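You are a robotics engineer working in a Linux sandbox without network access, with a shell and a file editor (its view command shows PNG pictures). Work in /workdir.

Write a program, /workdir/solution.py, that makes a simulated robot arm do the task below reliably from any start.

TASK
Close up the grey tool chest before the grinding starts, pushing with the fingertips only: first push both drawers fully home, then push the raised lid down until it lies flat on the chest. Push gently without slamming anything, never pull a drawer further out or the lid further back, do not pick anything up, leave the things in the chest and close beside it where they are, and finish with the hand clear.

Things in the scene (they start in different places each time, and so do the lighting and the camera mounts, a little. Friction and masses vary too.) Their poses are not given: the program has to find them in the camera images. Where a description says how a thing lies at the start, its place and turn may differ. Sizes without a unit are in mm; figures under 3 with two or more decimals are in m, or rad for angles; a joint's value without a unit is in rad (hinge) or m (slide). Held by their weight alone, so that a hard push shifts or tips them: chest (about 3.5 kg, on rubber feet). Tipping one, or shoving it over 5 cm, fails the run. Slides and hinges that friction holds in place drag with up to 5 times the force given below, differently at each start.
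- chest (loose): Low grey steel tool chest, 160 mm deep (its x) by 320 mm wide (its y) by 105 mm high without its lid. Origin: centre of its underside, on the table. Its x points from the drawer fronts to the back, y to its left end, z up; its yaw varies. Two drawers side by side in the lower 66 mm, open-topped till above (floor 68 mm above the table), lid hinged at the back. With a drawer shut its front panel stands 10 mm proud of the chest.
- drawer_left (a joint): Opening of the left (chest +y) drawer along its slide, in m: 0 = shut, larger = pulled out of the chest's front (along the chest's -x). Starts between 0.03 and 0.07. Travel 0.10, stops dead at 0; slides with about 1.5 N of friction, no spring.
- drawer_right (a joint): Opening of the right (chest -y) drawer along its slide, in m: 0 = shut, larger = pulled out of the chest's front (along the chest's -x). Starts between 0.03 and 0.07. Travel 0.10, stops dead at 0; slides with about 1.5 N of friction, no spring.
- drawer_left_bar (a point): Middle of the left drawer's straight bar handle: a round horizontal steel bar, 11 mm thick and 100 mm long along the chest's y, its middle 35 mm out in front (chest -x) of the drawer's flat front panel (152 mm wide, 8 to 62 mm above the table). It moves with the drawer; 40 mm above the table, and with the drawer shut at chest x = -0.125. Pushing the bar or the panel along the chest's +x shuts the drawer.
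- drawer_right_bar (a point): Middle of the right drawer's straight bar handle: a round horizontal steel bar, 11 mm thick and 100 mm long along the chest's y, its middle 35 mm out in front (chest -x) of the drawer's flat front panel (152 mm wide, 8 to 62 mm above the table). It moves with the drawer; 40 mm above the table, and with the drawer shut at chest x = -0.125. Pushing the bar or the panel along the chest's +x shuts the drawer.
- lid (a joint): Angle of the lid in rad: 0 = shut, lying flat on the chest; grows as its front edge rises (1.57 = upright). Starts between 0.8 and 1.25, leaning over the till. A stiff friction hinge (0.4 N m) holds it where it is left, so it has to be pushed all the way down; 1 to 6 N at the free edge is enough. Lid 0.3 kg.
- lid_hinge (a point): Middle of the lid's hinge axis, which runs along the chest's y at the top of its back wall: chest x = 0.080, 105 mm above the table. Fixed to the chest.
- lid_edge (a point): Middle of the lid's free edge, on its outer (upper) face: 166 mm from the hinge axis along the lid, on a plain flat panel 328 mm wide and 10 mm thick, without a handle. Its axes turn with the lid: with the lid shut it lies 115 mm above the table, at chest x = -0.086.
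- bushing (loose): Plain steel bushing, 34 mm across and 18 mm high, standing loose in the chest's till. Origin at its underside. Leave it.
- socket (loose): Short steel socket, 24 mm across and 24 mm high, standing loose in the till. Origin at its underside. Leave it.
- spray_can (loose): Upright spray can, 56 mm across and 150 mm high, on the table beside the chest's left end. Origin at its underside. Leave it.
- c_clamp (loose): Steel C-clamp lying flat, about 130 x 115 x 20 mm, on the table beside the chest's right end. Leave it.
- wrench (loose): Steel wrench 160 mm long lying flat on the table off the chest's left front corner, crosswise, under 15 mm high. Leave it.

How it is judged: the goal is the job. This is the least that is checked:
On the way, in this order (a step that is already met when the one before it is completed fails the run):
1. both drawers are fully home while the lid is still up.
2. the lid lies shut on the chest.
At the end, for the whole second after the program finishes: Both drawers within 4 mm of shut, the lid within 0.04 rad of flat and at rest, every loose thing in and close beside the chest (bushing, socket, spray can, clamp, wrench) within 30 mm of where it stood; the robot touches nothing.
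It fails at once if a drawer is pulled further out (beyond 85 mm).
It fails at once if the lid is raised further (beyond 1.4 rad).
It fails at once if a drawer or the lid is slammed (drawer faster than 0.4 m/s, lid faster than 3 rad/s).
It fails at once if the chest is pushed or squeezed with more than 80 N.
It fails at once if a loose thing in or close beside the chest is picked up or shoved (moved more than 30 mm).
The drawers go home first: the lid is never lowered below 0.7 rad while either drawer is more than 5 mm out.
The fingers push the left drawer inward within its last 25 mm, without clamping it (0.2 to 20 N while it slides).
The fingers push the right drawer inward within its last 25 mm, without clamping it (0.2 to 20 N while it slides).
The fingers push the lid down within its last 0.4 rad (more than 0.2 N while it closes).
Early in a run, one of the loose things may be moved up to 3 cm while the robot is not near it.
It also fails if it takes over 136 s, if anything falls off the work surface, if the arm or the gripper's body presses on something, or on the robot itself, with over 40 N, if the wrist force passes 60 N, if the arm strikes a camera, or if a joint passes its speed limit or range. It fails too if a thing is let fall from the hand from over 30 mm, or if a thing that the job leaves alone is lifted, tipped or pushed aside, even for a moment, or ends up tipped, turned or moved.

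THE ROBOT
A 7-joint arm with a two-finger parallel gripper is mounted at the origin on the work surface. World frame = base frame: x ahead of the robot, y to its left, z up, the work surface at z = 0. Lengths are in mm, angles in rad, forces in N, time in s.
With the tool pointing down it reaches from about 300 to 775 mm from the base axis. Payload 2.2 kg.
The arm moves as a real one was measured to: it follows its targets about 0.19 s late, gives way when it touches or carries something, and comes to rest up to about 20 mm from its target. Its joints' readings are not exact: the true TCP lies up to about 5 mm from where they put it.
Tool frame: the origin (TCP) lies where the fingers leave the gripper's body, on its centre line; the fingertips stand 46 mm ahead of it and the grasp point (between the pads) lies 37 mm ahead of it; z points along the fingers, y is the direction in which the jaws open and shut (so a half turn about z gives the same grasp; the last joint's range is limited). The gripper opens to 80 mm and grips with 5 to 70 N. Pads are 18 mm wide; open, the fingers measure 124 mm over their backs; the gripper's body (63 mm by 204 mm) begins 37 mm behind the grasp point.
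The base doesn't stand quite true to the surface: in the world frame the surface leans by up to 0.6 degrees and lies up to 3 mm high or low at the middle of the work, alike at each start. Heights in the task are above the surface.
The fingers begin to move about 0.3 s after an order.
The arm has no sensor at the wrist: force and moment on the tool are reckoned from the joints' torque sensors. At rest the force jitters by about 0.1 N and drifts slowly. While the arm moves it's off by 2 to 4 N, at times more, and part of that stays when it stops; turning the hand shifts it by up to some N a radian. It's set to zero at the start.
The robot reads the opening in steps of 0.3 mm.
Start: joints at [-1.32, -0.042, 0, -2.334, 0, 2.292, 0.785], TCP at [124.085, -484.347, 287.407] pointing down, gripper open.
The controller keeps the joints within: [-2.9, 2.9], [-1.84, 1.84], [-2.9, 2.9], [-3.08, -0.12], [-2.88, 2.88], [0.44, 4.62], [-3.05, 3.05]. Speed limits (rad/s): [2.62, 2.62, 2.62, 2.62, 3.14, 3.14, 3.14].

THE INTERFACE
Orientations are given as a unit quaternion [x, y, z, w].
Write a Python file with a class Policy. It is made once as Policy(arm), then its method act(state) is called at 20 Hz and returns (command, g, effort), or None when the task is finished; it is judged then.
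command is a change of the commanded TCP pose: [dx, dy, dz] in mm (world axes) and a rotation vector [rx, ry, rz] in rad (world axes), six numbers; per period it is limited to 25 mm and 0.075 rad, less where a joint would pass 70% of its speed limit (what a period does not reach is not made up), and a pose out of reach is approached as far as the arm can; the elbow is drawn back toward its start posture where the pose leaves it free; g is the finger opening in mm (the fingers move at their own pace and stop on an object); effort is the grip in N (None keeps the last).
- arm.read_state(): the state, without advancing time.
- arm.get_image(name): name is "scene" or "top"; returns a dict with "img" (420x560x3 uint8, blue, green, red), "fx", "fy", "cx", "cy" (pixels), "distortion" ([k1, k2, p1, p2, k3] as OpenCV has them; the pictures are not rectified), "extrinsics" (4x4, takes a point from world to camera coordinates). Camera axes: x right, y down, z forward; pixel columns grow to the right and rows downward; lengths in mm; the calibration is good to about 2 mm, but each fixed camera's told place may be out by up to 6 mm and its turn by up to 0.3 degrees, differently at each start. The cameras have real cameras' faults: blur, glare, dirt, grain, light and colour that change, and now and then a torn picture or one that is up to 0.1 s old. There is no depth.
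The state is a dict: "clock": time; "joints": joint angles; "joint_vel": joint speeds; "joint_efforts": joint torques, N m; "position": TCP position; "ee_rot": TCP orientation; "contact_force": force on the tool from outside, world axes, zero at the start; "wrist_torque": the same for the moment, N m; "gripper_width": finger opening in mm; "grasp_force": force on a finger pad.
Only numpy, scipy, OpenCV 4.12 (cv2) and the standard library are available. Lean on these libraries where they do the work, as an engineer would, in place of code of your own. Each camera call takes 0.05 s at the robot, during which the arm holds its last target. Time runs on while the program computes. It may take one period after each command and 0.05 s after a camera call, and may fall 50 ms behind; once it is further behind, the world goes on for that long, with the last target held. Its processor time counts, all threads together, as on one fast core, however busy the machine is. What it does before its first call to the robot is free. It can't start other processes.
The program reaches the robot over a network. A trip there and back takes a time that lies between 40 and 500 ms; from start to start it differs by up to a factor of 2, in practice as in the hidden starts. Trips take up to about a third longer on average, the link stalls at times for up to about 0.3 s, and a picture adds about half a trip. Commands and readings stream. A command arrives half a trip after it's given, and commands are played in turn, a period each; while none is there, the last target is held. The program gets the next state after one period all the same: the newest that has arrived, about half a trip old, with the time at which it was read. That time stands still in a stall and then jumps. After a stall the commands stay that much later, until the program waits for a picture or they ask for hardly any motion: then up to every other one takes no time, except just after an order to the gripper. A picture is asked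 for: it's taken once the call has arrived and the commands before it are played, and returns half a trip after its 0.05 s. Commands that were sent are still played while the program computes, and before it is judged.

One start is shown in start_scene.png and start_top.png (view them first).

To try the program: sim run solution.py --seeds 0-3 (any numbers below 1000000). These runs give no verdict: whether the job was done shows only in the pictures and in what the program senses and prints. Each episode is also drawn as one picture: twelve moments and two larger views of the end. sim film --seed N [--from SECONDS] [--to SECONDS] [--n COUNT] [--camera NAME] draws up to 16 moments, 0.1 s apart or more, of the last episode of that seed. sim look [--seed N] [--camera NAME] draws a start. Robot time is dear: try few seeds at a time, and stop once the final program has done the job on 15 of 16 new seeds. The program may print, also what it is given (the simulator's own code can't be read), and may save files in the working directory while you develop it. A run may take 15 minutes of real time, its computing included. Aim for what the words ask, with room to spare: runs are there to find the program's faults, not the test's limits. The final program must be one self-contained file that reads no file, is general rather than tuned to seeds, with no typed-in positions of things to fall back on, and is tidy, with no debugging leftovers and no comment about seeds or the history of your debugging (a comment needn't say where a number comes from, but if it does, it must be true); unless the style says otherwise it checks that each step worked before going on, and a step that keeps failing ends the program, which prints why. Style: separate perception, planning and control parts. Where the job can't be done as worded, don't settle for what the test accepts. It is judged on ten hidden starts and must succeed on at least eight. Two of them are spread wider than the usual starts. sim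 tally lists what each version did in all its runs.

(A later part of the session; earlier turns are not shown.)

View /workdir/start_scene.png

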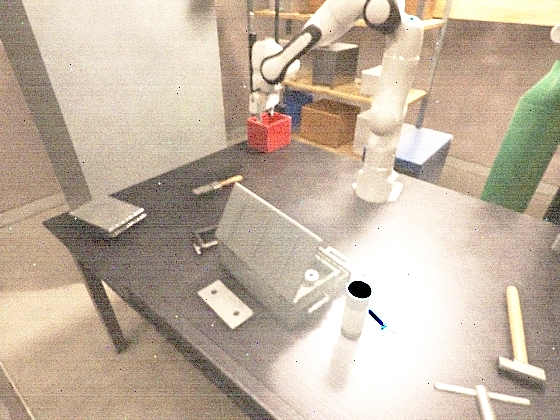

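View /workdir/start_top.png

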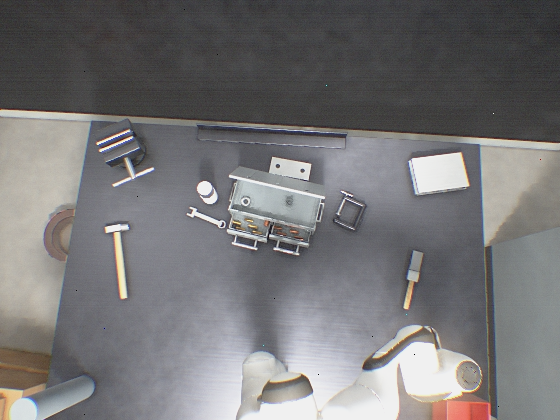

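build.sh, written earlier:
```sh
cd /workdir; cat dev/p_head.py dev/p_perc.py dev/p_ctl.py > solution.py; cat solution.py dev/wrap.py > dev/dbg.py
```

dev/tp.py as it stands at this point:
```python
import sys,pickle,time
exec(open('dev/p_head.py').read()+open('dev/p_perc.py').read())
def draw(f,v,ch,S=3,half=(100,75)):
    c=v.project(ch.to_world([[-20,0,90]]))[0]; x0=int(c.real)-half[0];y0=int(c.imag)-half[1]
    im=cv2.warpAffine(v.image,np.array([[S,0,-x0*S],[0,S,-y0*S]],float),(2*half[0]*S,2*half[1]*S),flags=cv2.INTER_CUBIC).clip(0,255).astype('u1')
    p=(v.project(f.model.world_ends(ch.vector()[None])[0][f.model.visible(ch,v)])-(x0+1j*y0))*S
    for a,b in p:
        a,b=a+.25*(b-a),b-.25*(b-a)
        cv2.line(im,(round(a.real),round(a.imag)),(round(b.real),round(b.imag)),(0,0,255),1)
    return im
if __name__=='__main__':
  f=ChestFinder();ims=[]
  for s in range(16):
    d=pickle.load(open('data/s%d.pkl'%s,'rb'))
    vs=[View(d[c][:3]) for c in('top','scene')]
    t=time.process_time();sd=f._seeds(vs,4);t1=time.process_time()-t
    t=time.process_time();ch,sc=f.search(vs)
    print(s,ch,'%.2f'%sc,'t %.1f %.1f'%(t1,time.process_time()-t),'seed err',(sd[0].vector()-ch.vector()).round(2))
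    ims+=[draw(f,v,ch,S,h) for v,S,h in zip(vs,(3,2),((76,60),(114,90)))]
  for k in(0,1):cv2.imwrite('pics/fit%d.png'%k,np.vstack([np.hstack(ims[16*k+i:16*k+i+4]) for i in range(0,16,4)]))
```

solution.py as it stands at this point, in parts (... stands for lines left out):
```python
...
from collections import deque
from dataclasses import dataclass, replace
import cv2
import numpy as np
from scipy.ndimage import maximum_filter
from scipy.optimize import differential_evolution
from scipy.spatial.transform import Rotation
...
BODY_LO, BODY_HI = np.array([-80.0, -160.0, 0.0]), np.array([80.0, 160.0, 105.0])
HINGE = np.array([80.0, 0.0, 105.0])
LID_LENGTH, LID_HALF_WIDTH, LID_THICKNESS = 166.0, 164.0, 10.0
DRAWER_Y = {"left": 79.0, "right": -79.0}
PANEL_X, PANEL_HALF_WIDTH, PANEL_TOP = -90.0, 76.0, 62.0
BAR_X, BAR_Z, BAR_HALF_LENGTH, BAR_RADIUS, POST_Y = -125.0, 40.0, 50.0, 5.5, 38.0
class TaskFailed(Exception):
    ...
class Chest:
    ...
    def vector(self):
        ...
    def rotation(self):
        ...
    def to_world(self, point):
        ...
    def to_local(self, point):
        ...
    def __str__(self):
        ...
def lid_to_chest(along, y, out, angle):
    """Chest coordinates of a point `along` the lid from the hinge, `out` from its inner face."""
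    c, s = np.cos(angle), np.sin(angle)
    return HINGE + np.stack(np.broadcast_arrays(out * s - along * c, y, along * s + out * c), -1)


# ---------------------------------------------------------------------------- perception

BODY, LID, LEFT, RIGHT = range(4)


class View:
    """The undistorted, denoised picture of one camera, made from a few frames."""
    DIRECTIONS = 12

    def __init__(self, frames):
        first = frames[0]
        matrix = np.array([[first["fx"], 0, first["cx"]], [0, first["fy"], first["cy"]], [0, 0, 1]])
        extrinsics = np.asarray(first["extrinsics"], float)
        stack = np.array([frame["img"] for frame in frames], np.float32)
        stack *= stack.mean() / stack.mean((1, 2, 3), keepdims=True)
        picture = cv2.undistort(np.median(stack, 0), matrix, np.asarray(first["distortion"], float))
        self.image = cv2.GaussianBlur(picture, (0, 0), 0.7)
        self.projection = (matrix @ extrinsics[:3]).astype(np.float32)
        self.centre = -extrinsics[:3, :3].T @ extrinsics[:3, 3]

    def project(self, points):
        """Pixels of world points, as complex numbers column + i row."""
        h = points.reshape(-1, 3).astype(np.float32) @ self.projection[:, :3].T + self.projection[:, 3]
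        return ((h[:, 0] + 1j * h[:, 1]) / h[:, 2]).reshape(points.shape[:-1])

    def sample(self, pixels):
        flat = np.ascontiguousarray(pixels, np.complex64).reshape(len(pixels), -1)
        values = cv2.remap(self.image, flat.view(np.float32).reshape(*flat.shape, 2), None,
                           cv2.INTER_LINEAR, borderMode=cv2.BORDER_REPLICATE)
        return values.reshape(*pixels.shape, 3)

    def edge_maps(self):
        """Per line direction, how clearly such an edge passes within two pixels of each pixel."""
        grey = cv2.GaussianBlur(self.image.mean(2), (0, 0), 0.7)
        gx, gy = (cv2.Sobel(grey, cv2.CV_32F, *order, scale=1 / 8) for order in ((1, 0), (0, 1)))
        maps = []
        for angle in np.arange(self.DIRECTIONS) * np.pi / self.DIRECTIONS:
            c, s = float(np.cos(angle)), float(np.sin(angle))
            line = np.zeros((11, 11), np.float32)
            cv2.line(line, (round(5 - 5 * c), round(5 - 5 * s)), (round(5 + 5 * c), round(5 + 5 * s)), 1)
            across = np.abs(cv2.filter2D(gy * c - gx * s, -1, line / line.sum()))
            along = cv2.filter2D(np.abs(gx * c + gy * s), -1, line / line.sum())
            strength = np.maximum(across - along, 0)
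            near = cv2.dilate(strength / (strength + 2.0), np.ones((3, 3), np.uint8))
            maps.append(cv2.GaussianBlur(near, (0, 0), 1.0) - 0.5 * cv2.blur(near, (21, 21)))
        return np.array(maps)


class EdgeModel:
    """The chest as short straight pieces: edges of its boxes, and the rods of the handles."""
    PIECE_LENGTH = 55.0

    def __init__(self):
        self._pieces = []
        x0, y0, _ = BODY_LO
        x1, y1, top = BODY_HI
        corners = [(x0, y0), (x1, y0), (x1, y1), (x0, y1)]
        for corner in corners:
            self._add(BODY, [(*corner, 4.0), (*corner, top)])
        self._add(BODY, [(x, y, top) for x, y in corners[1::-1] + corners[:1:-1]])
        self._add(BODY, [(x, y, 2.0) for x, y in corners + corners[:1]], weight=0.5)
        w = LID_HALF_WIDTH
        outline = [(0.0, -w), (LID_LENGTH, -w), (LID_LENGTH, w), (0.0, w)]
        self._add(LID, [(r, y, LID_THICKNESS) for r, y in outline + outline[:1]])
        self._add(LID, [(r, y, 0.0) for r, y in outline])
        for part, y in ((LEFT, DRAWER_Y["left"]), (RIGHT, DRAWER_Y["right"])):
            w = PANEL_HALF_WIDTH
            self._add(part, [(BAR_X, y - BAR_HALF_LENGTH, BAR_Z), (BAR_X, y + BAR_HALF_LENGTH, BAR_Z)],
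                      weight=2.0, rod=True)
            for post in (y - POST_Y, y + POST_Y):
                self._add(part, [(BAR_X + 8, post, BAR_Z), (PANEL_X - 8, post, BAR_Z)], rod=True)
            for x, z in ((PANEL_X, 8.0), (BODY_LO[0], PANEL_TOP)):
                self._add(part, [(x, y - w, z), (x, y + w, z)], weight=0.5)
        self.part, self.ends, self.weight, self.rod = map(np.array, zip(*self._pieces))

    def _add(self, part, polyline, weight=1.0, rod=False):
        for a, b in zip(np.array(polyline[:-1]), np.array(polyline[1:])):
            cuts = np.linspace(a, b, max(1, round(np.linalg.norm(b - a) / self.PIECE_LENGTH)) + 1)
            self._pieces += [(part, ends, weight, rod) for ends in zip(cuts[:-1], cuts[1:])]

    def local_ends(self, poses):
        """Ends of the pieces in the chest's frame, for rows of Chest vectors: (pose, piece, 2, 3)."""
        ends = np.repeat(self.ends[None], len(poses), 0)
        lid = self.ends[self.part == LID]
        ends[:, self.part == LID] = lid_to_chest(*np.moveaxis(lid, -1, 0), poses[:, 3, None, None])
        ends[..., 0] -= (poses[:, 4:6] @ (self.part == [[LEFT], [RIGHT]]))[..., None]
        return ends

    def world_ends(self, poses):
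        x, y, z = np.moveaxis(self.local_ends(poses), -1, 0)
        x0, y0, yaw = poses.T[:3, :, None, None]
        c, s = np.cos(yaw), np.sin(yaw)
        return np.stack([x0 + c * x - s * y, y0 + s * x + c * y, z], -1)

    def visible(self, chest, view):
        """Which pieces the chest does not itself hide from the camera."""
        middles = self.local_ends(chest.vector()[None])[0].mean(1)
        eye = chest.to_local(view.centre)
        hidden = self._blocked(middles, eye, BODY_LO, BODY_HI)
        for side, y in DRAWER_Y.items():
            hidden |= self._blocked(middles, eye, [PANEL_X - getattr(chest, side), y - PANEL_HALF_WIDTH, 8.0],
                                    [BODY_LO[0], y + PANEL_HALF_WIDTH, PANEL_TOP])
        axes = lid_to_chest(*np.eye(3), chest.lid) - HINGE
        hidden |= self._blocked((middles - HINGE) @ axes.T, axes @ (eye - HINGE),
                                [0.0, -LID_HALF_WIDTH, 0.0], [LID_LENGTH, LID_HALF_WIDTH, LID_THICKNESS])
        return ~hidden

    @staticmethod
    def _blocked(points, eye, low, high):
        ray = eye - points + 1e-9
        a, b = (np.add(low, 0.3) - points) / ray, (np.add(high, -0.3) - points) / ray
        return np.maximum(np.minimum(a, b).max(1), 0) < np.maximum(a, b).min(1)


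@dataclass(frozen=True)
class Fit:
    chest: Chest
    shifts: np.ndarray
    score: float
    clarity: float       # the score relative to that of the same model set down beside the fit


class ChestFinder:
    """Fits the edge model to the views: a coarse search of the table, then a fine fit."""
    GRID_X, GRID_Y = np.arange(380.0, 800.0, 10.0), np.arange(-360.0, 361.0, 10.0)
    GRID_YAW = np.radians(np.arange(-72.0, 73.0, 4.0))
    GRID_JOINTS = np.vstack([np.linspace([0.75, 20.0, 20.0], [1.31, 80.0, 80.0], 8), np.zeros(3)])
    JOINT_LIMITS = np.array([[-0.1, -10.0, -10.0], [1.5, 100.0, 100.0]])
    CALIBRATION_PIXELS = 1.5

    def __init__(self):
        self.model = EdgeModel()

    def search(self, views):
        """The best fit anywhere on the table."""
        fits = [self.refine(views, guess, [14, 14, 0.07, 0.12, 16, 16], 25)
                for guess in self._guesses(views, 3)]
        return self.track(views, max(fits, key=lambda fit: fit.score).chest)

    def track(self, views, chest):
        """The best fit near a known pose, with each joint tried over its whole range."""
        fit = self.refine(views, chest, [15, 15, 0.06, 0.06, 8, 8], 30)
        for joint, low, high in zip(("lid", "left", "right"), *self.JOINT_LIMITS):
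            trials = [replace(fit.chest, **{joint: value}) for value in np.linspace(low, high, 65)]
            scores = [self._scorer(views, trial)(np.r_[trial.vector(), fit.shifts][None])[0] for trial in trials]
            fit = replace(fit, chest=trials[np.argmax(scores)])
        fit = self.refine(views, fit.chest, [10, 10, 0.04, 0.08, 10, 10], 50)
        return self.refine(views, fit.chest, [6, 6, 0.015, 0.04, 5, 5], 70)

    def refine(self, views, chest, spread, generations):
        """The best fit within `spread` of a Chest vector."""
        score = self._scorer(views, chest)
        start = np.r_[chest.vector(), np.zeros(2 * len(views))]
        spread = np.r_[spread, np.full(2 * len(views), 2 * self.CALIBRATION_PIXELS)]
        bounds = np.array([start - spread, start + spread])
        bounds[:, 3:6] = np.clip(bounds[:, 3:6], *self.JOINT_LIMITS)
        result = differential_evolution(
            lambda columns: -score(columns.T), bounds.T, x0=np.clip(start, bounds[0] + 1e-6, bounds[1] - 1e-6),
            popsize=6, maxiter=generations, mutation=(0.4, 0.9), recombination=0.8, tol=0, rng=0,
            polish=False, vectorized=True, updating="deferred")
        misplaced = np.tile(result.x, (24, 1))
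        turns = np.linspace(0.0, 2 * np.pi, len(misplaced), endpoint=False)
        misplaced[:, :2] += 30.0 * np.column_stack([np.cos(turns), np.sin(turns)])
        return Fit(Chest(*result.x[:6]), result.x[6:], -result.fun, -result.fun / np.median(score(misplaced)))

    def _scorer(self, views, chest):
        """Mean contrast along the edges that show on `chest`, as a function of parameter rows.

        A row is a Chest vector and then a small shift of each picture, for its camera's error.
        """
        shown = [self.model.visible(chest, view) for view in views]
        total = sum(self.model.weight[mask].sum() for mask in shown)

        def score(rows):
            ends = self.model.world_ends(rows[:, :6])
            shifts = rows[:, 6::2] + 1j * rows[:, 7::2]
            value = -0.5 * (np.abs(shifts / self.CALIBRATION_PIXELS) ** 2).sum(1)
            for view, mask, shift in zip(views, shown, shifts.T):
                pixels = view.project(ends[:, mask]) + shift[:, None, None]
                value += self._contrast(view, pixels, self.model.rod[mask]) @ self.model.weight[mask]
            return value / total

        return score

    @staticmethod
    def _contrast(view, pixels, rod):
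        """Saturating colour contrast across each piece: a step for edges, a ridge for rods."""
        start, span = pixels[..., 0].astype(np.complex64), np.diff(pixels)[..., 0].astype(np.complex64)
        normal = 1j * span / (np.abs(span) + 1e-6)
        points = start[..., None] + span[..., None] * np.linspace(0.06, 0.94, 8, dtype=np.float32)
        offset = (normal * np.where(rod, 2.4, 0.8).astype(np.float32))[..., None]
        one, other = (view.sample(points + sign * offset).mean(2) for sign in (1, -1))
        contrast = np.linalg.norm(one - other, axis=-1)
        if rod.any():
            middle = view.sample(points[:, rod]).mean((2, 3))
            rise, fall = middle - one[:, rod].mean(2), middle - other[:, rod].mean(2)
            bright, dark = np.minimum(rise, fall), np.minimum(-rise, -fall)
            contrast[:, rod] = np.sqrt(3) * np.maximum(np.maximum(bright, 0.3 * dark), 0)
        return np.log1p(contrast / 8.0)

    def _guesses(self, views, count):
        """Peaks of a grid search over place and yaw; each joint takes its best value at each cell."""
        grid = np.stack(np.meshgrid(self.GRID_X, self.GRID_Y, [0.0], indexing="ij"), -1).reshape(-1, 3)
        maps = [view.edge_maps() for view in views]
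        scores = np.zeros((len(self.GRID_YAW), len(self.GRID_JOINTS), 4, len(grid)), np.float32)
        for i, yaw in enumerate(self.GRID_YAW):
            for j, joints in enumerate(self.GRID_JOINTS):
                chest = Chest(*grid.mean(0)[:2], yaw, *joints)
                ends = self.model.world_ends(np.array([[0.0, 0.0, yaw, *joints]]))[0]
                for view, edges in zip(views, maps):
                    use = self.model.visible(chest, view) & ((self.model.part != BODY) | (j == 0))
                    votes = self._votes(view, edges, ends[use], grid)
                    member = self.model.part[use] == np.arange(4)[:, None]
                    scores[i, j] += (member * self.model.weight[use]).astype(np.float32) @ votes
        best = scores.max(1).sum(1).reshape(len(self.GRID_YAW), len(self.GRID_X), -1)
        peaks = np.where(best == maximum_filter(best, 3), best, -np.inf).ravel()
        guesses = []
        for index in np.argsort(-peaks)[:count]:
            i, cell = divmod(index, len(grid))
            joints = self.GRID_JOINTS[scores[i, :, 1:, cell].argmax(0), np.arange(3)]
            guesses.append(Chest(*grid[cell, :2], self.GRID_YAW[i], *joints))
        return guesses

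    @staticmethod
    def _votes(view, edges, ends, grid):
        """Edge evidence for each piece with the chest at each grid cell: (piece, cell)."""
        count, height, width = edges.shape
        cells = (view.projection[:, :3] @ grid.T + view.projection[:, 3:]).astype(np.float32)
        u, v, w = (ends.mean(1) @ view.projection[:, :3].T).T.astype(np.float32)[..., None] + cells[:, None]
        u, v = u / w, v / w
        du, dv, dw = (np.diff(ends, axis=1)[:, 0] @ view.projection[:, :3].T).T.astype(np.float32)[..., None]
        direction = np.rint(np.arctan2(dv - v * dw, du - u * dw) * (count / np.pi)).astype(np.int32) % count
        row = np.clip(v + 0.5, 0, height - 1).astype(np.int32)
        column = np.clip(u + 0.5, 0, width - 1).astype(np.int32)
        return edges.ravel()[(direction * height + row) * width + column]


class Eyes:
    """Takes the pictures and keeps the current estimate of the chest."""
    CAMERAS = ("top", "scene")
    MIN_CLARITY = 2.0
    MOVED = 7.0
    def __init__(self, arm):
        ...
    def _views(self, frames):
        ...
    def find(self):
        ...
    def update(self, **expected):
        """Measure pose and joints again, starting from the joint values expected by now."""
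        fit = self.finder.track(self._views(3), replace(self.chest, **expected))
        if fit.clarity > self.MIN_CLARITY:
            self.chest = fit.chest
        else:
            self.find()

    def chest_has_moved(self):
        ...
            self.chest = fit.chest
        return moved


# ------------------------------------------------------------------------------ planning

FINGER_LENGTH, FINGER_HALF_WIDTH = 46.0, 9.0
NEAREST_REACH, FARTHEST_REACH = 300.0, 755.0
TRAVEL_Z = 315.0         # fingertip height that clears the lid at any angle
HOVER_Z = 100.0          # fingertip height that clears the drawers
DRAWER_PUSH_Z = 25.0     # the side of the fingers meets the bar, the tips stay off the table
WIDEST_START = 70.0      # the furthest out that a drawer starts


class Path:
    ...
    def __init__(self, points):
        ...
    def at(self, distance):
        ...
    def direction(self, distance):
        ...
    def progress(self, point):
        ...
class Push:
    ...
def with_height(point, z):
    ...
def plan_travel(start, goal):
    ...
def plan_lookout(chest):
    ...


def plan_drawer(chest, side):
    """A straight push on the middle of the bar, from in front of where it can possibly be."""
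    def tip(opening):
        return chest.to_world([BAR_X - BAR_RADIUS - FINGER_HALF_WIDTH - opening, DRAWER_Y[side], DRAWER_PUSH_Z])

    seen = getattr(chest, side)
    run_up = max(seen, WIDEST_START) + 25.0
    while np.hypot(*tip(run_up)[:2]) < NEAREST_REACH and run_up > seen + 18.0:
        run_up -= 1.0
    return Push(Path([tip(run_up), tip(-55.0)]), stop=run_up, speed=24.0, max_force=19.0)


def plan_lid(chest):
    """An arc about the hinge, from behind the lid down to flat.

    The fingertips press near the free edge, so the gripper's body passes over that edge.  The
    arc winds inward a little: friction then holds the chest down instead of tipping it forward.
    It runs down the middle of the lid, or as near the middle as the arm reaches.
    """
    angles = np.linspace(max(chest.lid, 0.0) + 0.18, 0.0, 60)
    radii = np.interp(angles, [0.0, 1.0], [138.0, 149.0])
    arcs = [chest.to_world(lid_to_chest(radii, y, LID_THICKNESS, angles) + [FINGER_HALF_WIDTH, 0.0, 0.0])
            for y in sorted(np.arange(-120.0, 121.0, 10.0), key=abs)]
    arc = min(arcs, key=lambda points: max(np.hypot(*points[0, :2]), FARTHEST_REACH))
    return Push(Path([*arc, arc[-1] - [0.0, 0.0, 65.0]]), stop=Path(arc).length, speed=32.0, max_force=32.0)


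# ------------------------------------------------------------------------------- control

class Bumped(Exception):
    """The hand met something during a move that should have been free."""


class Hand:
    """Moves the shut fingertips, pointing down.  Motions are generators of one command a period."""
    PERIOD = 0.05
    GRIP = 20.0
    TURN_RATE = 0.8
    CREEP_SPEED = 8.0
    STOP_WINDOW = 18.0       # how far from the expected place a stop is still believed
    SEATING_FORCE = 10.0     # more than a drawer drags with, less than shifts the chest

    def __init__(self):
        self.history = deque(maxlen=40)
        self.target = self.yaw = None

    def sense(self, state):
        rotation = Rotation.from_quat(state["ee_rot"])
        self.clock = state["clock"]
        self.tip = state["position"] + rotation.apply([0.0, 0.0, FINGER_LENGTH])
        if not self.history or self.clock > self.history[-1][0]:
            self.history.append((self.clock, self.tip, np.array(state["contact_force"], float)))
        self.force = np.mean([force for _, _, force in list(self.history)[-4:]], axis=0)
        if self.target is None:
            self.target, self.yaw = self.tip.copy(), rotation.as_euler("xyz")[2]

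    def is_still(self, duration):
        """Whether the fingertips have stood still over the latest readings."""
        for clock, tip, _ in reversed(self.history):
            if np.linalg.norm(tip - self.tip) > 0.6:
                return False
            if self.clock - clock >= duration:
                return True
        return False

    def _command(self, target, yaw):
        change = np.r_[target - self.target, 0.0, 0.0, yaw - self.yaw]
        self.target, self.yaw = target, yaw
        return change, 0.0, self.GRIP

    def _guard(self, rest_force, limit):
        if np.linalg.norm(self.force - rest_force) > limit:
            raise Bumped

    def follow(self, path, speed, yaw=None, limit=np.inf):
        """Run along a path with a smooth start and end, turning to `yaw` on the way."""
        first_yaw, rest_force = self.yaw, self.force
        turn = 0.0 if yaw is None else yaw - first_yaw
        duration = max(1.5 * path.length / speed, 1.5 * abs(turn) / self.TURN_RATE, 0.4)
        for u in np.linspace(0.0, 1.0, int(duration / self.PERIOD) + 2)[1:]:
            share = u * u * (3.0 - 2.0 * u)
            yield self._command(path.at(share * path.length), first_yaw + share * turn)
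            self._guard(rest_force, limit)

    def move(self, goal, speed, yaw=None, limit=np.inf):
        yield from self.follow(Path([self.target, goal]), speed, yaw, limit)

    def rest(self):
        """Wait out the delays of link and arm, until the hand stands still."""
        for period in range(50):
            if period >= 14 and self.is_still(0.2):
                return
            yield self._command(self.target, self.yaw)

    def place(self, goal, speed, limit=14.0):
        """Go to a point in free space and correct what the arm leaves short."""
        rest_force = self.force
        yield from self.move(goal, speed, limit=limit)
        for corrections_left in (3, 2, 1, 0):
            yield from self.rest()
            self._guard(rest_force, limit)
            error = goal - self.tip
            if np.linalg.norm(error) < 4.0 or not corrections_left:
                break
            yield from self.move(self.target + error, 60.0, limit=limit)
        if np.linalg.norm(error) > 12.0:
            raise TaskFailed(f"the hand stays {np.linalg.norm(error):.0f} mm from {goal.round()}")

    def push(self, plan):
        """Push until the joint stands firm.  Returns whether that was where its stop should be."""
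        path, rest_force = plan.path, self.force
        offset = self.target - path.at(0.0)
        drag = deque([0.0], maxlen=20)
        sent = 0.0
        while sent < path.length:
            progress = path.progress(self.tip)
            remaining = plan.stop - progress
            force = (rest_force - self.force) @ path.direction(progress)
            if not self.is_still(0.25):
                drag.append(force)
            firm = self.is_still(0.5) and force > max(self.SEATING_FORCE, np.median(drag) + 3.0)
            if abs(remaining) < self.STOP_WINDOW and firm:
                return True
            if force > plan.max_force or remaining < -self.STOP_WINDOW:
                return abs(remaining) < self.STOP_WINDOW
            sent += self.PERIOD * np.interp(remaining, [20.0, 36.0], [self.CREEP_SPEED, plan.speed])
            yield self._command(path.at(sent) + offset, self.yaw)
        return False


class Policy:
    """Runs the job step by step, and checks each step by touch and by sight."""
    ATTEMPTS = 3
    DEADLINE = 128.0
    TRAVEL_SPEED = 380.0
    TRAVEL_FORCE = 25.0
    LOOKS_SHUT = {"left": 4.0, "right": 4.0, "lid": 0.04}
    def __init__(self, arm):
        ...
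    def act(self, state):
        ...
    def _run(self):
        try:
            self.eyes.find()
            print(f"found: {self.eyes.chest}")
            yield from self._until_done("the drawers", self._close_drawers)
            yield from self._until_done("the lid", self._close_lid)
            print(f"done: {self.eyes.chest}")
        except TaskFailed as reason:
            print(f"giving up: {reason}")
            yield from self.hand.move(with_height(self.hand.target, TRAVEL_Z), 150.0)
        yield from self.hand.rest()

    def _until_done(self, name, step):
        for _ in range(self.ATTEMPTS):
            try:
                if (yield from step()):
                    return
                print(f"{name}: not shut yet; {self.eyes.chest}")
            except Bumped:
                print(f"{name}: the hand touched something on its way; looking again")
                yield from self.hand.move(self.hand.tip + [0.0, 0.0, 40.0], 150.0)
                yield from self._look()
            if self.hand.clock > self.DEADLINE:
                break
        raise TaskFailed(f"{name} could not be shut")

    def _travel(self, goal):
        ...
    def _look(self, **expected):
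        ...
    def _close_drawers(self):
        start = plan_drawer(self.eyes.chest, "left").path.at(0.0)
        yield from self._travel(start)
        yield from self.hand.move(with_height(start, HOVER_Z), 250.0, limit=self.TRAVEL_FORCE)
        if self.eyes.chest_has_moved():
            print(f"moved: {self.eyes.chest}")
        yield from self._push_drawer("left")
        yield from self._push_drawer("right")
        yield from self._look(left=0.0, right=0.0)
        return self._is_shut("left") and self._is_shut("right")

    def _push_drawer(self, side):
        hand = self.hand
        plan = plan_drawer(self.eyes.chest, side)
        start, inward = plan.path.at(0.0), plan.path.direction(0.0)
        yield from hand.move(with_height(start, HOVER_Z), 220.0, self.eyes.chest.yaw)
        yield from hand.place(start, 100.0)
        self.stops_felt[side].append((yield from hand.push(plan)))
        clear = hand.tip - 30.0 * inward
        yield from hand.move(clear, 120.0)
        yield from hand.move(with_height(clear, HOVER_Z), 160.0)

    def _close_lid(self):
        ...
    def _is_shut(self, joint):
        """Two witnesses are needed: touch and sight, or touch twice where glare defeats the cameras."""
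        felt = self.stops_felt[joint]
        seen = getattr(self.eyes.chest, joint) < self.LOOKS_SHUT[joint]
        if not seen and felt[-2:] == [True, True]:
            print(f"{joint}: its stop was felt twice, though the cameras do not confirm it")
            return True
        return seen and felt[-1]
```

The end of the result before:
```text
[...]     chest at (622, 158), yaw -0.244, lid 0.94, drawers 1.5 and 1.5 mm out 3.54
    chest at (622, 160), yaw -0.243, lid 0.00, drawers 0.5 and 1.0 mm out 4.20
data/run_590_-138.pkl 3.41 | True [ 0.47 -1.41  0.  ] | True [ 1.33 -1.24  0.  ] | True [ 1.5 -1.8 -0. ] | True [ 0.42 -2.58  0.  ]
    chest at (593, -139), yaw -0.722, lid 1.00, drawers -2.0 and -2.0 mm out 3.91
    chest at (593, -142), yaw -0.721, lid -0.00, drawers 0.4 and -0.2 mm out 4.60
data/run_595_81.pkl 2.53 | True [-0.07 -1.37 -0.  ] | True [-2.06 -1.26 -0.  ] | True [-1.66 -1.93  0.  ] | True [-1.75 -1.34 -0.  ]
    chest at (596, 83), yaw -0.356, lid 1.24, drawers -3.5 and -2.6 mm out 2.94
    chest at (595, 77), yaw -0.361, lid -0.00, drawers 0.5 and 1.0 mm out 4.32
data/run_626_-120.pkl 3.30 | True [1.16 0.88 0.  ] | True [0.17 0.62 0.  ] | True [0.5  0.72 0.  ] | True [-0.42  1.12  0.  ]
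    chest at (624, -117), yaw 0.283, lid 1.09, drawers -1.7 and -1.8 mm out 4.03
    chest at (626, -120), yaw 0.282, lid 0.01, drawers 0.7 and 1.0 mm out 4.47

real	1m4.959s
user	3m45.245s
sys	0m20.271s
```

```bash
cd /workdir; python3 - <<'E'
s=open('dev/p_perc.py').read()
s=s.replace("MIN_CLARITY = 2.0","MIN_CLARITY = 1.85")
s=s.replace('''        """Measure pose and joints again, starting from the joint values expected by now."""
        fit = self.finder.track(self._views(3), replace(self.chest, **expected))
''','''        """Measure again, starting both from the joint values last seen and from those expected."""
        views = self._views(3)
        fit = max((self.finder.track(views, start) for start in (self.chest, replace(self.chest, **expected))),
                  key=lambda candidate: candidate.score)
''')
open('dev/p_perc.py','w').write(s)
s=open('dev/p_ctl.py').read()
s=s.replace('''    seen = getattr(chest, side)
    run_up = max(seen, WIDEST_START) + 25.0
    while np.hypot(*tip(run_up)[:2]) < NEAREST_REACH and run_up > seen + 18.0:
        run_up -= 1.0
''','''    run_up = max(getattr(chest, side), WIDEST_START) + 25.0
''').replace("NEAREST_REACH, FARTHEST_REACH = 300.0, 755.0","FARTHEST_REACH = 755.0").replace("DEADLINE = 128.0","LAST_RETRY_TIME = 110.0").replace("self.DEADLINE","self.LAST_RETRY_TIME")
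open('dev/p_ctl.py','w').write(s)
E
sh dev/build.sh;OMP_NUM_THREADS=1 OPENBLAS_NUM_THREADS=1 python3 dev/t2.py | grep -E "expect shut lid|^    chest"; sim run solution.py --seeds 100-103
```

```text
   expect shut lid [1.82, -2.52, 0.0, -0.02, 3.32, 4.71]
   expect shut lid [-0.58, 3.78, 0.0, 0.0, -0.57, -0.32]
   expect shut lid [1.55, -1.41, 0.0, -0.0, -0.04, 0.08]
   expect shut lid [0.58, -0.49, 0.0, 0.0, -0.21, -0.3]
   expect shut lid [0.62, -0.73, -0.0, -0.0, -0.0, -0.28]
   expect shut lid [-0.11, 0.7, -0.0, 0.0, 0.09, 0.12]
   expect shut lid [1.16, 2.55, 0.01, -0.01, 0.37, 1.31]
   expect shut lid [-2.91, -3.21, 0.0, -0.0, -0.33, 0.23]
   expect shut lid [0.56, -0.83, -0.0, -0.0, -0.21, -0.19]
   expect shut lid [0.75, -0.6, 0.0, -0.0, 0.14, 0.19]
   expect shut lid [1.31, -0.42, 0.0, -0.03, 3.48, 4.65]
   expect shut lid [0.34, -0.16, -0.0, 0.0, 0.3, 0.03]
   expect shut lid [-1.84, -3.52, 0.01, -0.0, 0.68, 1.4]
   expect shut lid [-0.0, -0.51, 0.0, -0.0, -0.1, 0.04]
   expect shut lid [-0.22, 1.06, -0.01, 0.01, 0.36, -1.39]
   expect shut lid [1.0, 1.92, -0.0, 0.04, -0.5, -0.6]
    chest at (622, 157), yaw -0.244, lid 0.94, drawers 4.1 and 1.5 mm out 3.53
    chest at (622, 160), yaw -0.243, lid 0.00, drawers 0.5 and 1.0 mm out 4.20
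    chest at (593, -139), yaw -0.722, lid 1.00, drawers -2.0 and -2.0 mm out 3.91
    chest at (593, -142), yaw -0.721, lid -0.00, drawers 0.4 and -0.2 mm out 4.60
    chest at (594, 82), yaw -0.356, lid 1.24, drawers -3.7 and -2.7 mm out 2.95
    chest at (595, 77), yaw -0.361, lid -0.00, drawers 0.5 and 1.0 mm out 4.32
    chest at (624, -117), yaw 0.283, lid 1.09, drawers -1.7 and -1.8 mm out 4.03
    chest at (626, -120), yaw 0.282, lid 0.01, drawers 0.7 and 1.0 mm out 4.47
seed 100: ran (135.01 s, 9.78 s of it while the program computed)
  peaks (forces smoothed over 0.04 s; joint_speed as a share of its limit): {'wrist_N': 18.52, 'joint_speed': 0.3}
  printed:
    found: chest at (639, -7), yaw -0.585, lid 1.20, drawers 55.0 and 28.4 mm out
    the drawers: not shut yet; chest at (646, -12), yaw -0.583, lid 1.15, drawers 4.7 and 3.7 mm out
    moved: chest at (640, -16), yaw -0.584, lid 1.16, drawers 4.3 and 3.8 mm out
    the lid: not shut yet; chest at (636, -13), yaw -0.582, lid 0.06, drawers 1.1 and 0.3 mm out
    done: chest at (638, -11), yaw -0.582, lid -0.00, drawers 1.9 and 1.4 mm out
seed 101: ran (74.61 s, 6.26 s of it while the program computed)
  peaks (forces smoothed over 0.04 s; joint_speed as a share of its limit): {'wrist_N': 17.03, 'joint_speed': 0.31}
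  printed:
    found: chest at (637, 10), yaw -0.195, lid 1.02, drawers 60.6 and 43.6 mm out
    done: chest at (638, 10), yaw -0.193, lid -0.00, drawers 0.3 and 0.9 mm out
seed 102: ran (74.03 s, 6.3 s of it while the program computed)
  peaks (forces smoothed over 0.04 s; joint_speed as a share of its limit): {'wrist_N': 16.77, 'joint_speed': 0.31}
  printed:
    found: chest at (631, 74), yaw -0.262, lid 0.96, drawers 41.2 and 31.2 mm out
    done: chest at (629, 72), yaw -0.260, lid -0.00, drawers 0.5 and 0.5 mm out
seed 103: ran (69.78 s, 5.54 s of it while the program computed)
  peaks (forces smoothed over 0.04 s; joint_speed as a share of its limit): {'wrist_N': 16.45, 'joint_speed': 0.31}
  printed:
    found: chest at (602, 40), yaw 0.194, lid 0.90, drawers 50.7 and 57.1 mm out
    done: chest at (600, 35), yaw 0.198, lid -0.01, drawers 0.3 and 0.6 mm out
seed 100 drawn, picture: /workdir/pics/film_26_100.png
seed 101 drawn, picture: /workdir/pics/film_26_101.png
seed 102 drawn, picture: /workdir/pics/film_26_102.png
seed 103 drawn, picture: /workdir/pics/film_26_103.png
4 run
```

View /workdir/pics/film_26_100.png

```bash
cd /workdir; sim film --seed 100 --from 84 --to 106 --n 12 --camera scene; sim run dev/dbg.py --seeds 100
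```

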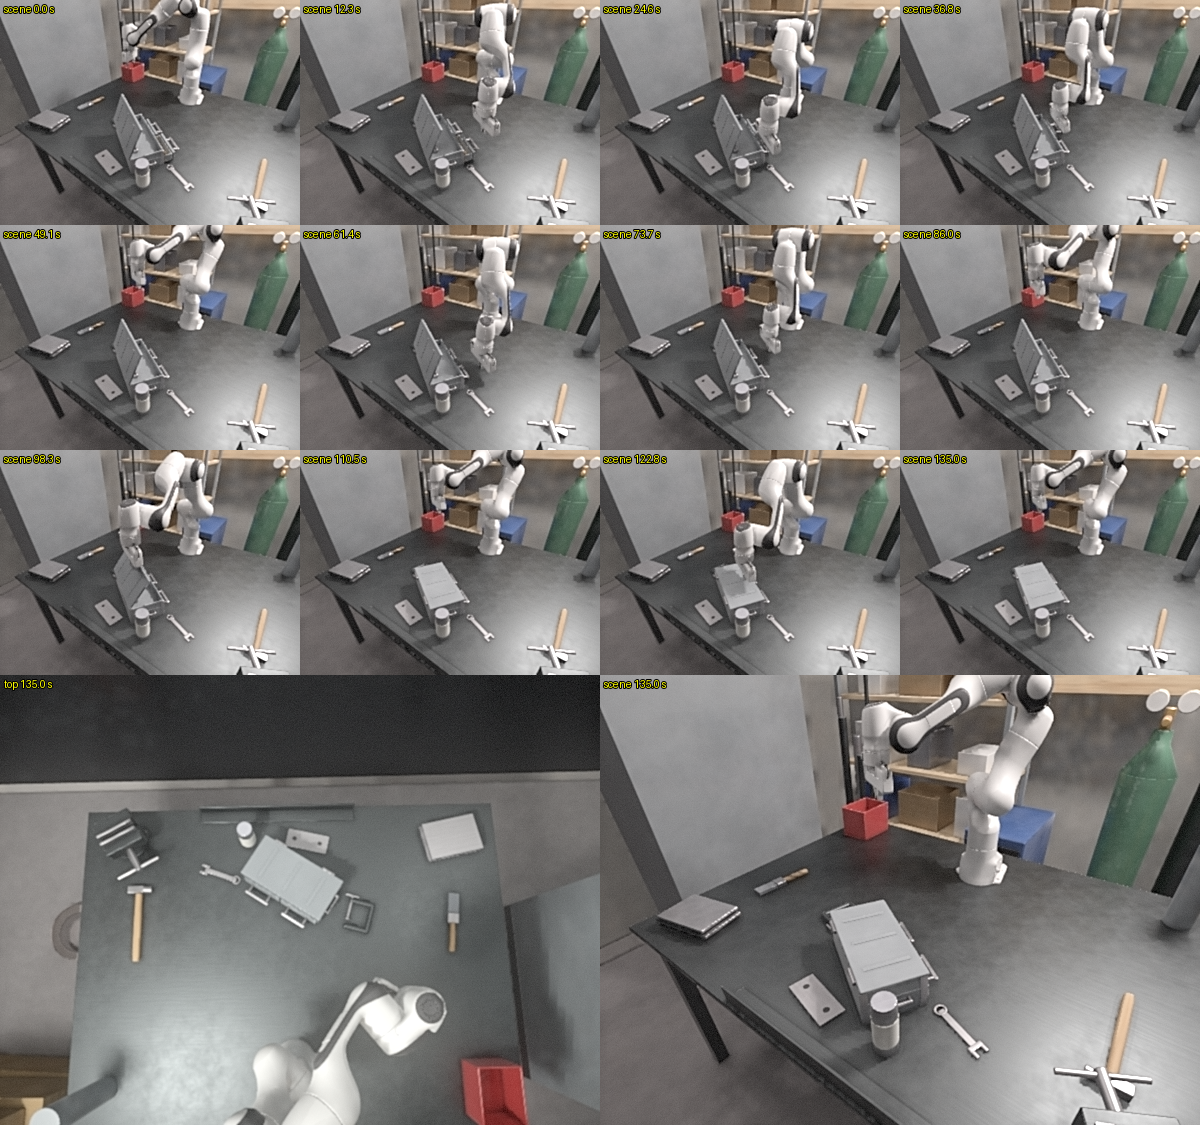

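```text
picture: /workdir/pics/part_0_100.png
seed 100: ran (133.81 s, 9.82 s of it while the program computed)
  peaks (forces smoothed over 0.04 s; joint_speed as a share of its limit): {'wrist_N': 17.97, 'joint_speed': 0.3}
  printed:
      fit chest at (639, -7), yaw -0.585, lid 1.20, drawers 55.0 and 28.4 mm out 2.00 2.70
    found: chest at (639, -7), yaw -0.585, lid 1.20, drawers 55.0 and 28.4 mm out
      push True t 17.9-25.6 tip [-133.5   82.9   25. ] drag 4.7 F 9.6 
      push True t 31.7-39.8 tip [-133.5  -78.2   24.8] drag 5.3 F 9.8 
      fit chest at (644, -13), yaw -0.582, lid 1.15, drawers 4.6 and 4.0 mm out 1.93 2.76
      fit chest at (643, -11), yaw -0.584, lid 1.15, drawers 4.6 and 3.7 mm out 1.93 2.75
    the drawers: not shut yet; chest at (644, -13), yaw -0.582, lid 1.15, drawers 4.6 and 4.0 mm out
      push True t 59.6-66.6 tip [-141.1   83.3   24.2] drag 1.8 F 10.0 
      push True t 72.7-80.5 tip [-141.5  -77.8   24.3] drag 0.1 F 10.0 
      fit chest at (643, -10), yaw -0.583, lid 1.17, drawers 1.5 and 1.2 mm out 1.93 2.84
      fit chest at (642, -14), yaw -0.583, lid 1.15, drawers 4.7 and 3.9 mm out 1.93 2.76
      push True t 93.9-101.8 tip [-49.4   1.5 117.7] drag 5.4 F 9.8 r [146. 140. 141. 140. 139. 140. 139. 139.] early F 7.9
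      fit chest at (637, -12), yaw -0.583, lid 0.06, drawers 1.8 and 0.3 mm out 2.13 3.49
      fit chest at (639, -11), yaw -0.582, lid -0.00, drawers 2.1 and 1.6 mm out 2.02 3.75
    the lid: not shut yet; chest at (637, -12), yaw -0.583, lid 0.06, drawers 1.8 and 0.3 mm out
      push True t 116.7-120.7 tip [-48.7  -2.7 117.7] drag 0.8 F 10.0 r [141. 141. 140. 139. 138. 138. 138. 138.] early F 2.4
      fit chest at (639, -11), yaw -0.582, lid -0.01, drawers 2.1 and 1.5 mm out 2.03 3.72
      fit chest at (638, -11), yaw -0.583, lid -0.00, drawers 2.0 and 1.4 mm out 2.03 3.72
    done: chest at (639, -11), yaw -0.582, lid -0.01, drawers 2.1 and 1.5 mm out
seed 100 drawn, picture: /workdir/pics/film_27_100.png
1 run
```

```bash
cd /workdir; python3 - <<'E'
s=open('dev/p_perc.py').read()
s=s.replace("key=lambda candidate: candidate.score","key=lambda candidate: candidate.clarity")
open('dev/p_perc.py','w').write(s)
s=open('dev/p_ctl.py').read()
s=s.replace('''    ATTEMPTS = 3
    LAST_RETRY_TIME = 110.0
''','''    ATTEMPTS = 3
''')
s=s.replace('''{"left": 4.0, "right": 4.0, "lid": 0.04}''','''{"left": 7.0, "right": 7.0, "lid": 0.07}    # about two pixels; touch is the finer check''')
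s=s.replace('self._close_drawers)','self._close_drawers, retry_until=72.0)').replace('self._close_lid)','self._close_lid, retry_until=108.0)')
s=s.replace('''(self, name, step):
''','''(self, name, step, retry_until):
        """Repeat a step until it is confirmed, while there is time to finish the job."""
''').replace("self.LAST_RETRY_TIME","retry_until")
a=s.index("        start = plan_drawer(self.eyes.chest, \"left\")");b=s.index("    def _push_drawer")
s=s[:a]+'''        sides = [side for side in DRAWER_Y if not self._is_shut(side)]
        if not sides:
            return True
        start = plan_drawer(self.eyes.chest, sides[0]).path.at(0.0)
        yield from self._travel(start)
        yield from self.hand.move(with_height(start, HOVER_Z), 250.0, limit=self.TRAVEL_FORCE)
        if not self.stops_felt[sides[0]] and self.eyes.chest_has_moved():
            print(f"moved: {self.eyes.chest}")
        for side in sides:
            yield from self._push_drawer(side)
        yield from self._look(left=0.0, right=0.0)
        return all(self._is_shut(side) for side in sides)

'''+s[b:]
a=s.index("        if not seen and felt")
s=s[:a]+'''        return (seen and felt[-1:] == [True]) or felt[-2:] == [True, True]
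'''
open('dev/p_ctl.py','w').write(s)
E
sh dev/build.sh;OMP_NUM_THREADS=1 OPENBLAS_NUM_THREADS=1 python3 dev/t2.py | grep -E "expect shut|^    chest"; sim run solution.py --seeds 200-207
```

```text
   expect shut drawers [1.72, -1.99, 0.0, -0.02, 3.19, 4.84]
   expect shut lid [1.82, -2.52, 0.0, -0.02, 3.32, 4.71]
   expect shut drawers [-0.5, 0.84, -0.0, 0.0, -0.14, -0.33]
   expect shut lid [-2.76, 4.75, 0.0, 0.11, -6.97, -7.27]
   expect shut drawers [0.45, -0.15, 0.0, -0.0, -0.04, 0.38]
   expect shut lid [-1.94, -2.1, 0.0, -0.0, 0.21, 0.63]
   expect shut drawers [1.7, 1.25, 0.0, 0.0, -0.19, -0.43]
   expect shut lid [1.4, 1.33, 0.0, -0.0, -0.28, -0.25]
   expect shut drawers [1.76, 0.38, -0.0, -0.0, -0.3, -0.29]
   expect shut lid [1.56, -1.21, 0.0, -0.01, 0.37, 0.84]
   expect shut drawers [0.1, -0.47, 0.0, -0.0, 0.18, 0.23]
   expect shut lid [-0.11, 0.7, -0.0, 0.0, 0.09, 0.12]
   expect shut drawers [0.89, 3.65, 0.01, -0.01, 0.48, 1.5]
   expect shut lid [1.16, 2.55, 0.01, -0.01, 0.37, 1.31]
   expect shut drawers [-2.04, -3.36, 0.0, -0.0, -0.31, 0.68]
   expect shut lid [-0.75, -0.67, 0.0, 0.0, 0.04, 0.03]
   expect shut drawers [2.03, -1.07, -0.0, -0.0, -0.03, 0.05]
   expect shut lid [2.82, -0.16, -0.0, -0.0, 0.12, -0.06]
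   expect shut drawers [0.05, -1.09, 0.0, -0.0, 0.21, 0.31]
   expect shut lid [0.75, -0.6, 0.0, -0.0, 0.14, 0.19]
   expect shut drawers [0.78, -0.3, -0.0, -0.03, 3.6, 4.44]
   expect shut lid [1.31, -0.42, 0.0, -0.03, 3.48, 4.65]
   expect shut drawers [0.29, 0.05, 0.0, 0.0, 0.04, 0.16]
   expect shut lid [0.34, -0.16, -0.0, 0.0, 0.3, 0.03]
   expect shut drawers [-1.75, -3.13, 0.01, -0.0, 0.49, 1.22]
   expect shut lid [-1.84, -3.52, 0.01, -0.0, 0.68, 1.4]
   expect shut drawers [-0.01, -0.4, 0.0, 0.0, -0.19, 0.07]
   expect shut lid [-0.0, -0.51, 0.0, -0.0, -0.1, 0.04]
   expect shut drawers [-1.27, 1.31, -0.0, 0.01, -0.15, -1.39]
   expect shut lid [-0.22, 1.06, -0.01, 0.01, 0.36, -1.39]
   expect shut drawers [1.31, 0.47, 0.0, -0.0, -0.32, -0.17]
   expect shut lid [1.0, 1.92, -0.0, 0.04, -0.5, -0.6]
    chest at (622, 157), yaw -0.244, lid 0.94, drawers 4.1 and 1.5 mm out 3.53
    chest at (622, 160), yaw -0.243, lid 0.00, drawers 0.5 and 1.0 mm out 4.20
    chest at (593, -139), yaw -0.722, lid 1.00, drawers -2.0 and -2.0 mm out 3.91
    chest at (593, -142), yaw -0.721, lid -0.00, drawers 0.4 and -0.2 mm out 4.60
    chest at (594, 82), yaw -0.356, lid 1.24, drawers -3.7 and -2.7 mm out 2.95
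    chest at (595, 77), yaw -0.361, lid -0.00, drawers 0.5 and 1.0 mm out 4.32
    chest at (644, -13), yaw -0.582, lid 1.15, drawers 4.6 and 4.0 mm out 2.84
    chest at (635, -12), yaw -0.582, lid 1.19, drawers -0.8 and -1.4 mm out 2.95
    chest at (624, -117), yaw 0.283, lid 1.09, drawers -1.7 and -1.8 mm out 4.03
    chest at (626, -121), yaw 0.282, lid 0.01, drawers 0.8 and 0.9 mm out 4.45
seed 200: ran (67.88 s, 5.38 s of it while the program computed)
  peaks (forces smoothed over 0.04 s; joint_speed as a share of its limit): {'wrist_N': 16.87, 'joint_speed': 0.3}
  printed:
    found: chest at (631, 60), yaw 0.005, lid 1.12, drawers 64.3 and 62.9 mm out
    done: chest at (628, 56), yaw 0.017, lid 0.03, drawers 0.8 and 0.3 mm out
seed 201: ran (75.06 s, 5.59 s of it while the program computed)
  peaks (forces smoothed over 0.04 s; joint_speed as a share of its limit): {'wrist_N': 18.45, 'joint_speed': 0.3}
  printed:
    found: chest at (643, 71), yaw 0.062, lid 0.95, drawers 56.5 and 53.6 mm out
    done: chest at (638, 67), yaw 0.061, lid -0.01, drawers -0.6 and 0.2 mm out
seed 202: ran (72.59 s, 5.63 s of it while the program computed)
  peaks (forces smoothed over 0.04 s; joint_speed as a share of its limit): {'wrist_N': 15.08, 'joint_speed': 0.31}
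  printed:
    found: chest at (613, 58), yaw 0.010, lid 1.07, drawers 38.6 and 66.3 mm out
    done: chest at (616, 60), yaw 0.013, lid -0.00, drawers -0.1 and -0.0 mm out
seed 203: ran (68.93 s, 5.71 s of it while the program computed)
  peaks (forces smoothed over 0.04 s; joint_speed as a share of its limit): {'wrist_N': 15.26, 'joint_speed': 0.3}
  printed:
    found: chest at (645, 52), yaw -0.161, lid 0.97, drawers 55.8 and 59.9 mm out
    done: chest at (640, 53), yaw -0.159, lid 0.06, drawers -0.6 and -0.7 mm out
seed 204: ran (76.75 s, 7.39 s of it while the program computed)
  peaks (forces smoothed over 0.04 s; joint_speed as a share of its limit): {'wrist_N': 15.61, 'joint_speed': 0.3}
  printed:
    found: chest at (637, 40), yaw -0.054, lid 1.10, drawers 45.8 and 66.8 mm out
    done: chest at (638, 38), yaw -0.044, lid 0.00, drawers -0.3 and -0.1 mm out
seed 205: ran (73.13 s, 7.31 s of it while the program computed)
  peaks (forces smoothed over 0.04 s; joint_speed as a share of its limit): {'wrist_N': 15.73, 'joint_speed': 0.3}
  printed:
    found: chest at (645, 39), yaw -0.008, lid 1.10, drawers 64.8 and 57.8 mm out
    done: chest at (646, 39), yaw -0.012, lid 0.01, drawers 1.8 and 0.4 mm out
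seed 206: ran (72.9 s, 6.24 s of it while the program computed)
  peaks (forces smoothed over 0.04 s; joint_speed as a share of its limit): {'wrist_N': 16.07, 'joint_speed': 0.3}
  printed:
    found: chest at (585, 106), yaw 0.455, lid 0.92, drawers 31.2 and 45.9 mm out
    done: chest at (587, 108), yaw 0.457, lid -0.01, drawers 0.6 and 0.3 mm out
seed 207: ran (78.28 s, 6.89 s of it while the program computed)
  peaks (forces smoothed over 0.04 s; joint_speed as a share of its limit): {'wrist_N': 17.28, 'joint_speed': 0.31}
  printed:
    found: chest at (608, -74), yaw -0.013, lid 1.20, drawers 58.4 and 64.7 mm out
    done: chest at (609, -74), yaw -0.021, lid 0.02, drawers 1.5 and -1.1 mm out
seed 200 drawn, picture: /workdir/pics/film_35_200.png
seed 201 drawn, picture: /workdir/pics/film_35_201.png
seed 202 drawn, picture: /workdir/pics/film_35_202.png
seed 203 drawn, picture: /workdir/pics/film_35_203.png
seed 204 drawn, picture: /workdir/pics/film_35_204.png
seed 205 drawn, picture: /workdir/pics/film_35_205.png
seed 206 drawn, picture: /workdir/pics/film_35_206.png
seed 207 drawn, picture: /workdir/pics/film_35_207.png
8 run
```

View /workdir/pics/film_35_203.png

```bash
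cd /workdir; sim run dev/dbg.py --seeds 203; ls -t data | head -2
```

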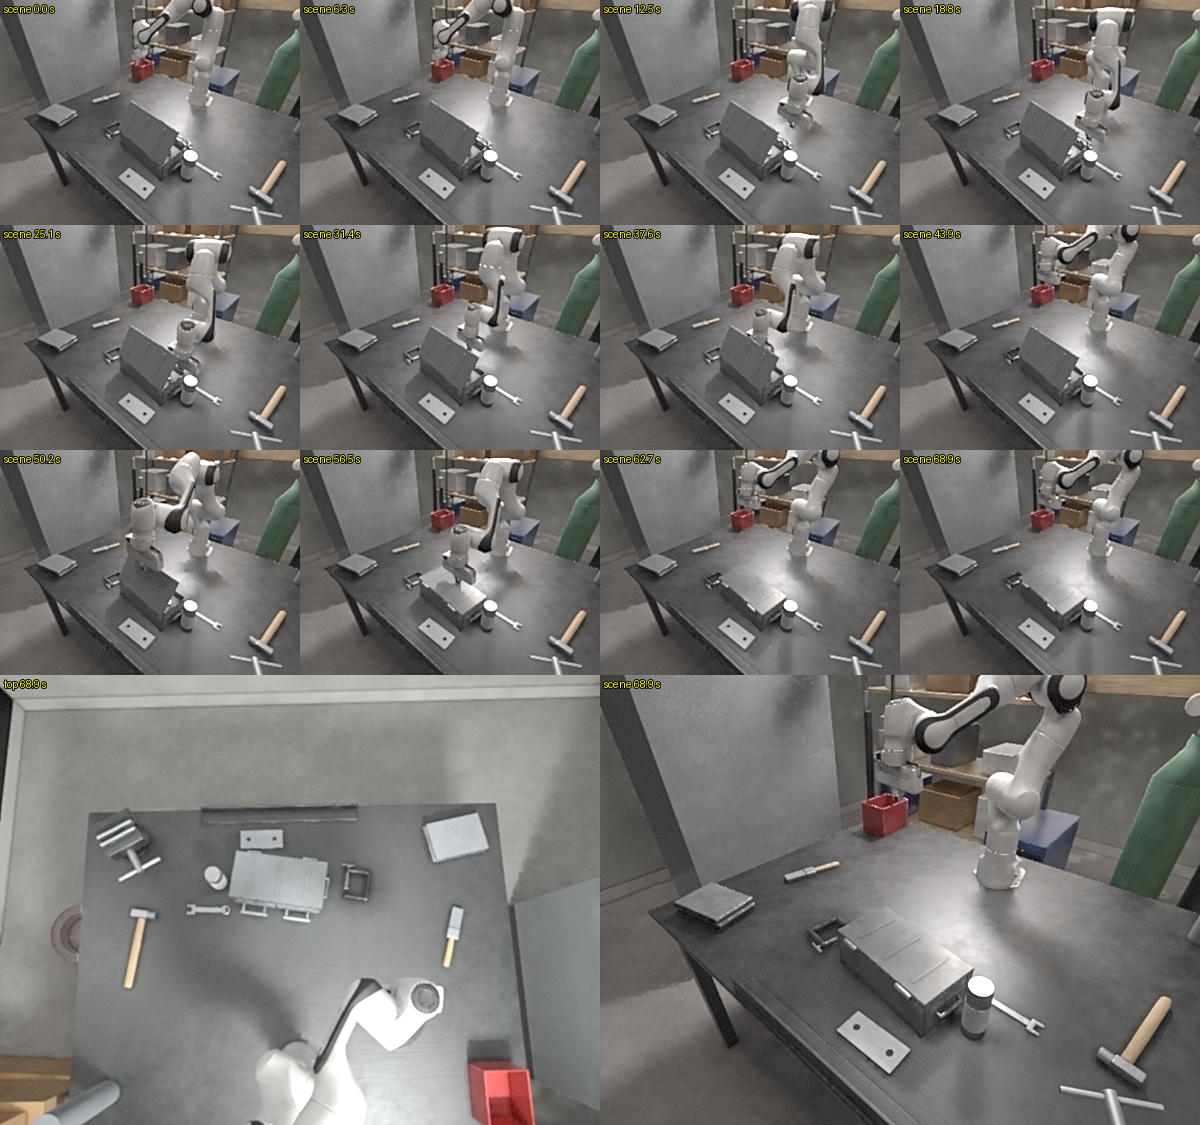

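```text
seed 203: ran (70.06 s, 6.97 s of it while the program computed)
  peaks (forces smoothed over 0.04 s; joint_speed as a share of its limit): {'wrist_N': 16.81, 'joint_speed': 0.3}
  printed:
      fit chest at (646, 52), yaw -0.161, lid 0.97, drawers 55.7 and 59.9 mm out 1.45 4.44
    found: chest at (646, 52), yaw -0.161, lid 0.97, drawers 55.7 and 59.9 mm out
      push True t 18.8-25.0 tip [-143.    81.8   25.2] drag 8.3 F 11.1 
      push True t 31.4-37.7 tip [-143.3  -78.3   25.2] drag 5.1 F 10.0 
      fit chest at (648, 54), yaw -0.160, lid 0.96, drawers 2.8 and 1.7 mm out 1.53 3.57
      fit chest at (647, 52), yaw -0.161, lid 0.96, drawers 2.8 and 3.9 mm out 1.53 3.67
      push True t 50.4-57.5 tip [-50.3  -1.  117.7] drag 5.7 F 9.9 r [147. 140. 139. 139. 140. 140. 140. 140.] early F 7.7
      fit chest at (641, 54), yaw -0.157, lid 0.01, drawers 0.4 and -0.0 mm out 1.56 4.06
      fit chest at (641, 54), yaw -0.158, lid 0.00, drawers 0.7 and 0.0 mm out 1.56 4.05
    done: chest at (641, 54), yaw -0.157, lid 0.01, drawers 0.4 and -0.0 mm out
seed 203 drawn, picture: /workdir/pics/film_36_203.png
1 run
run_641_54.pkl
run_639_-11.pkl
```

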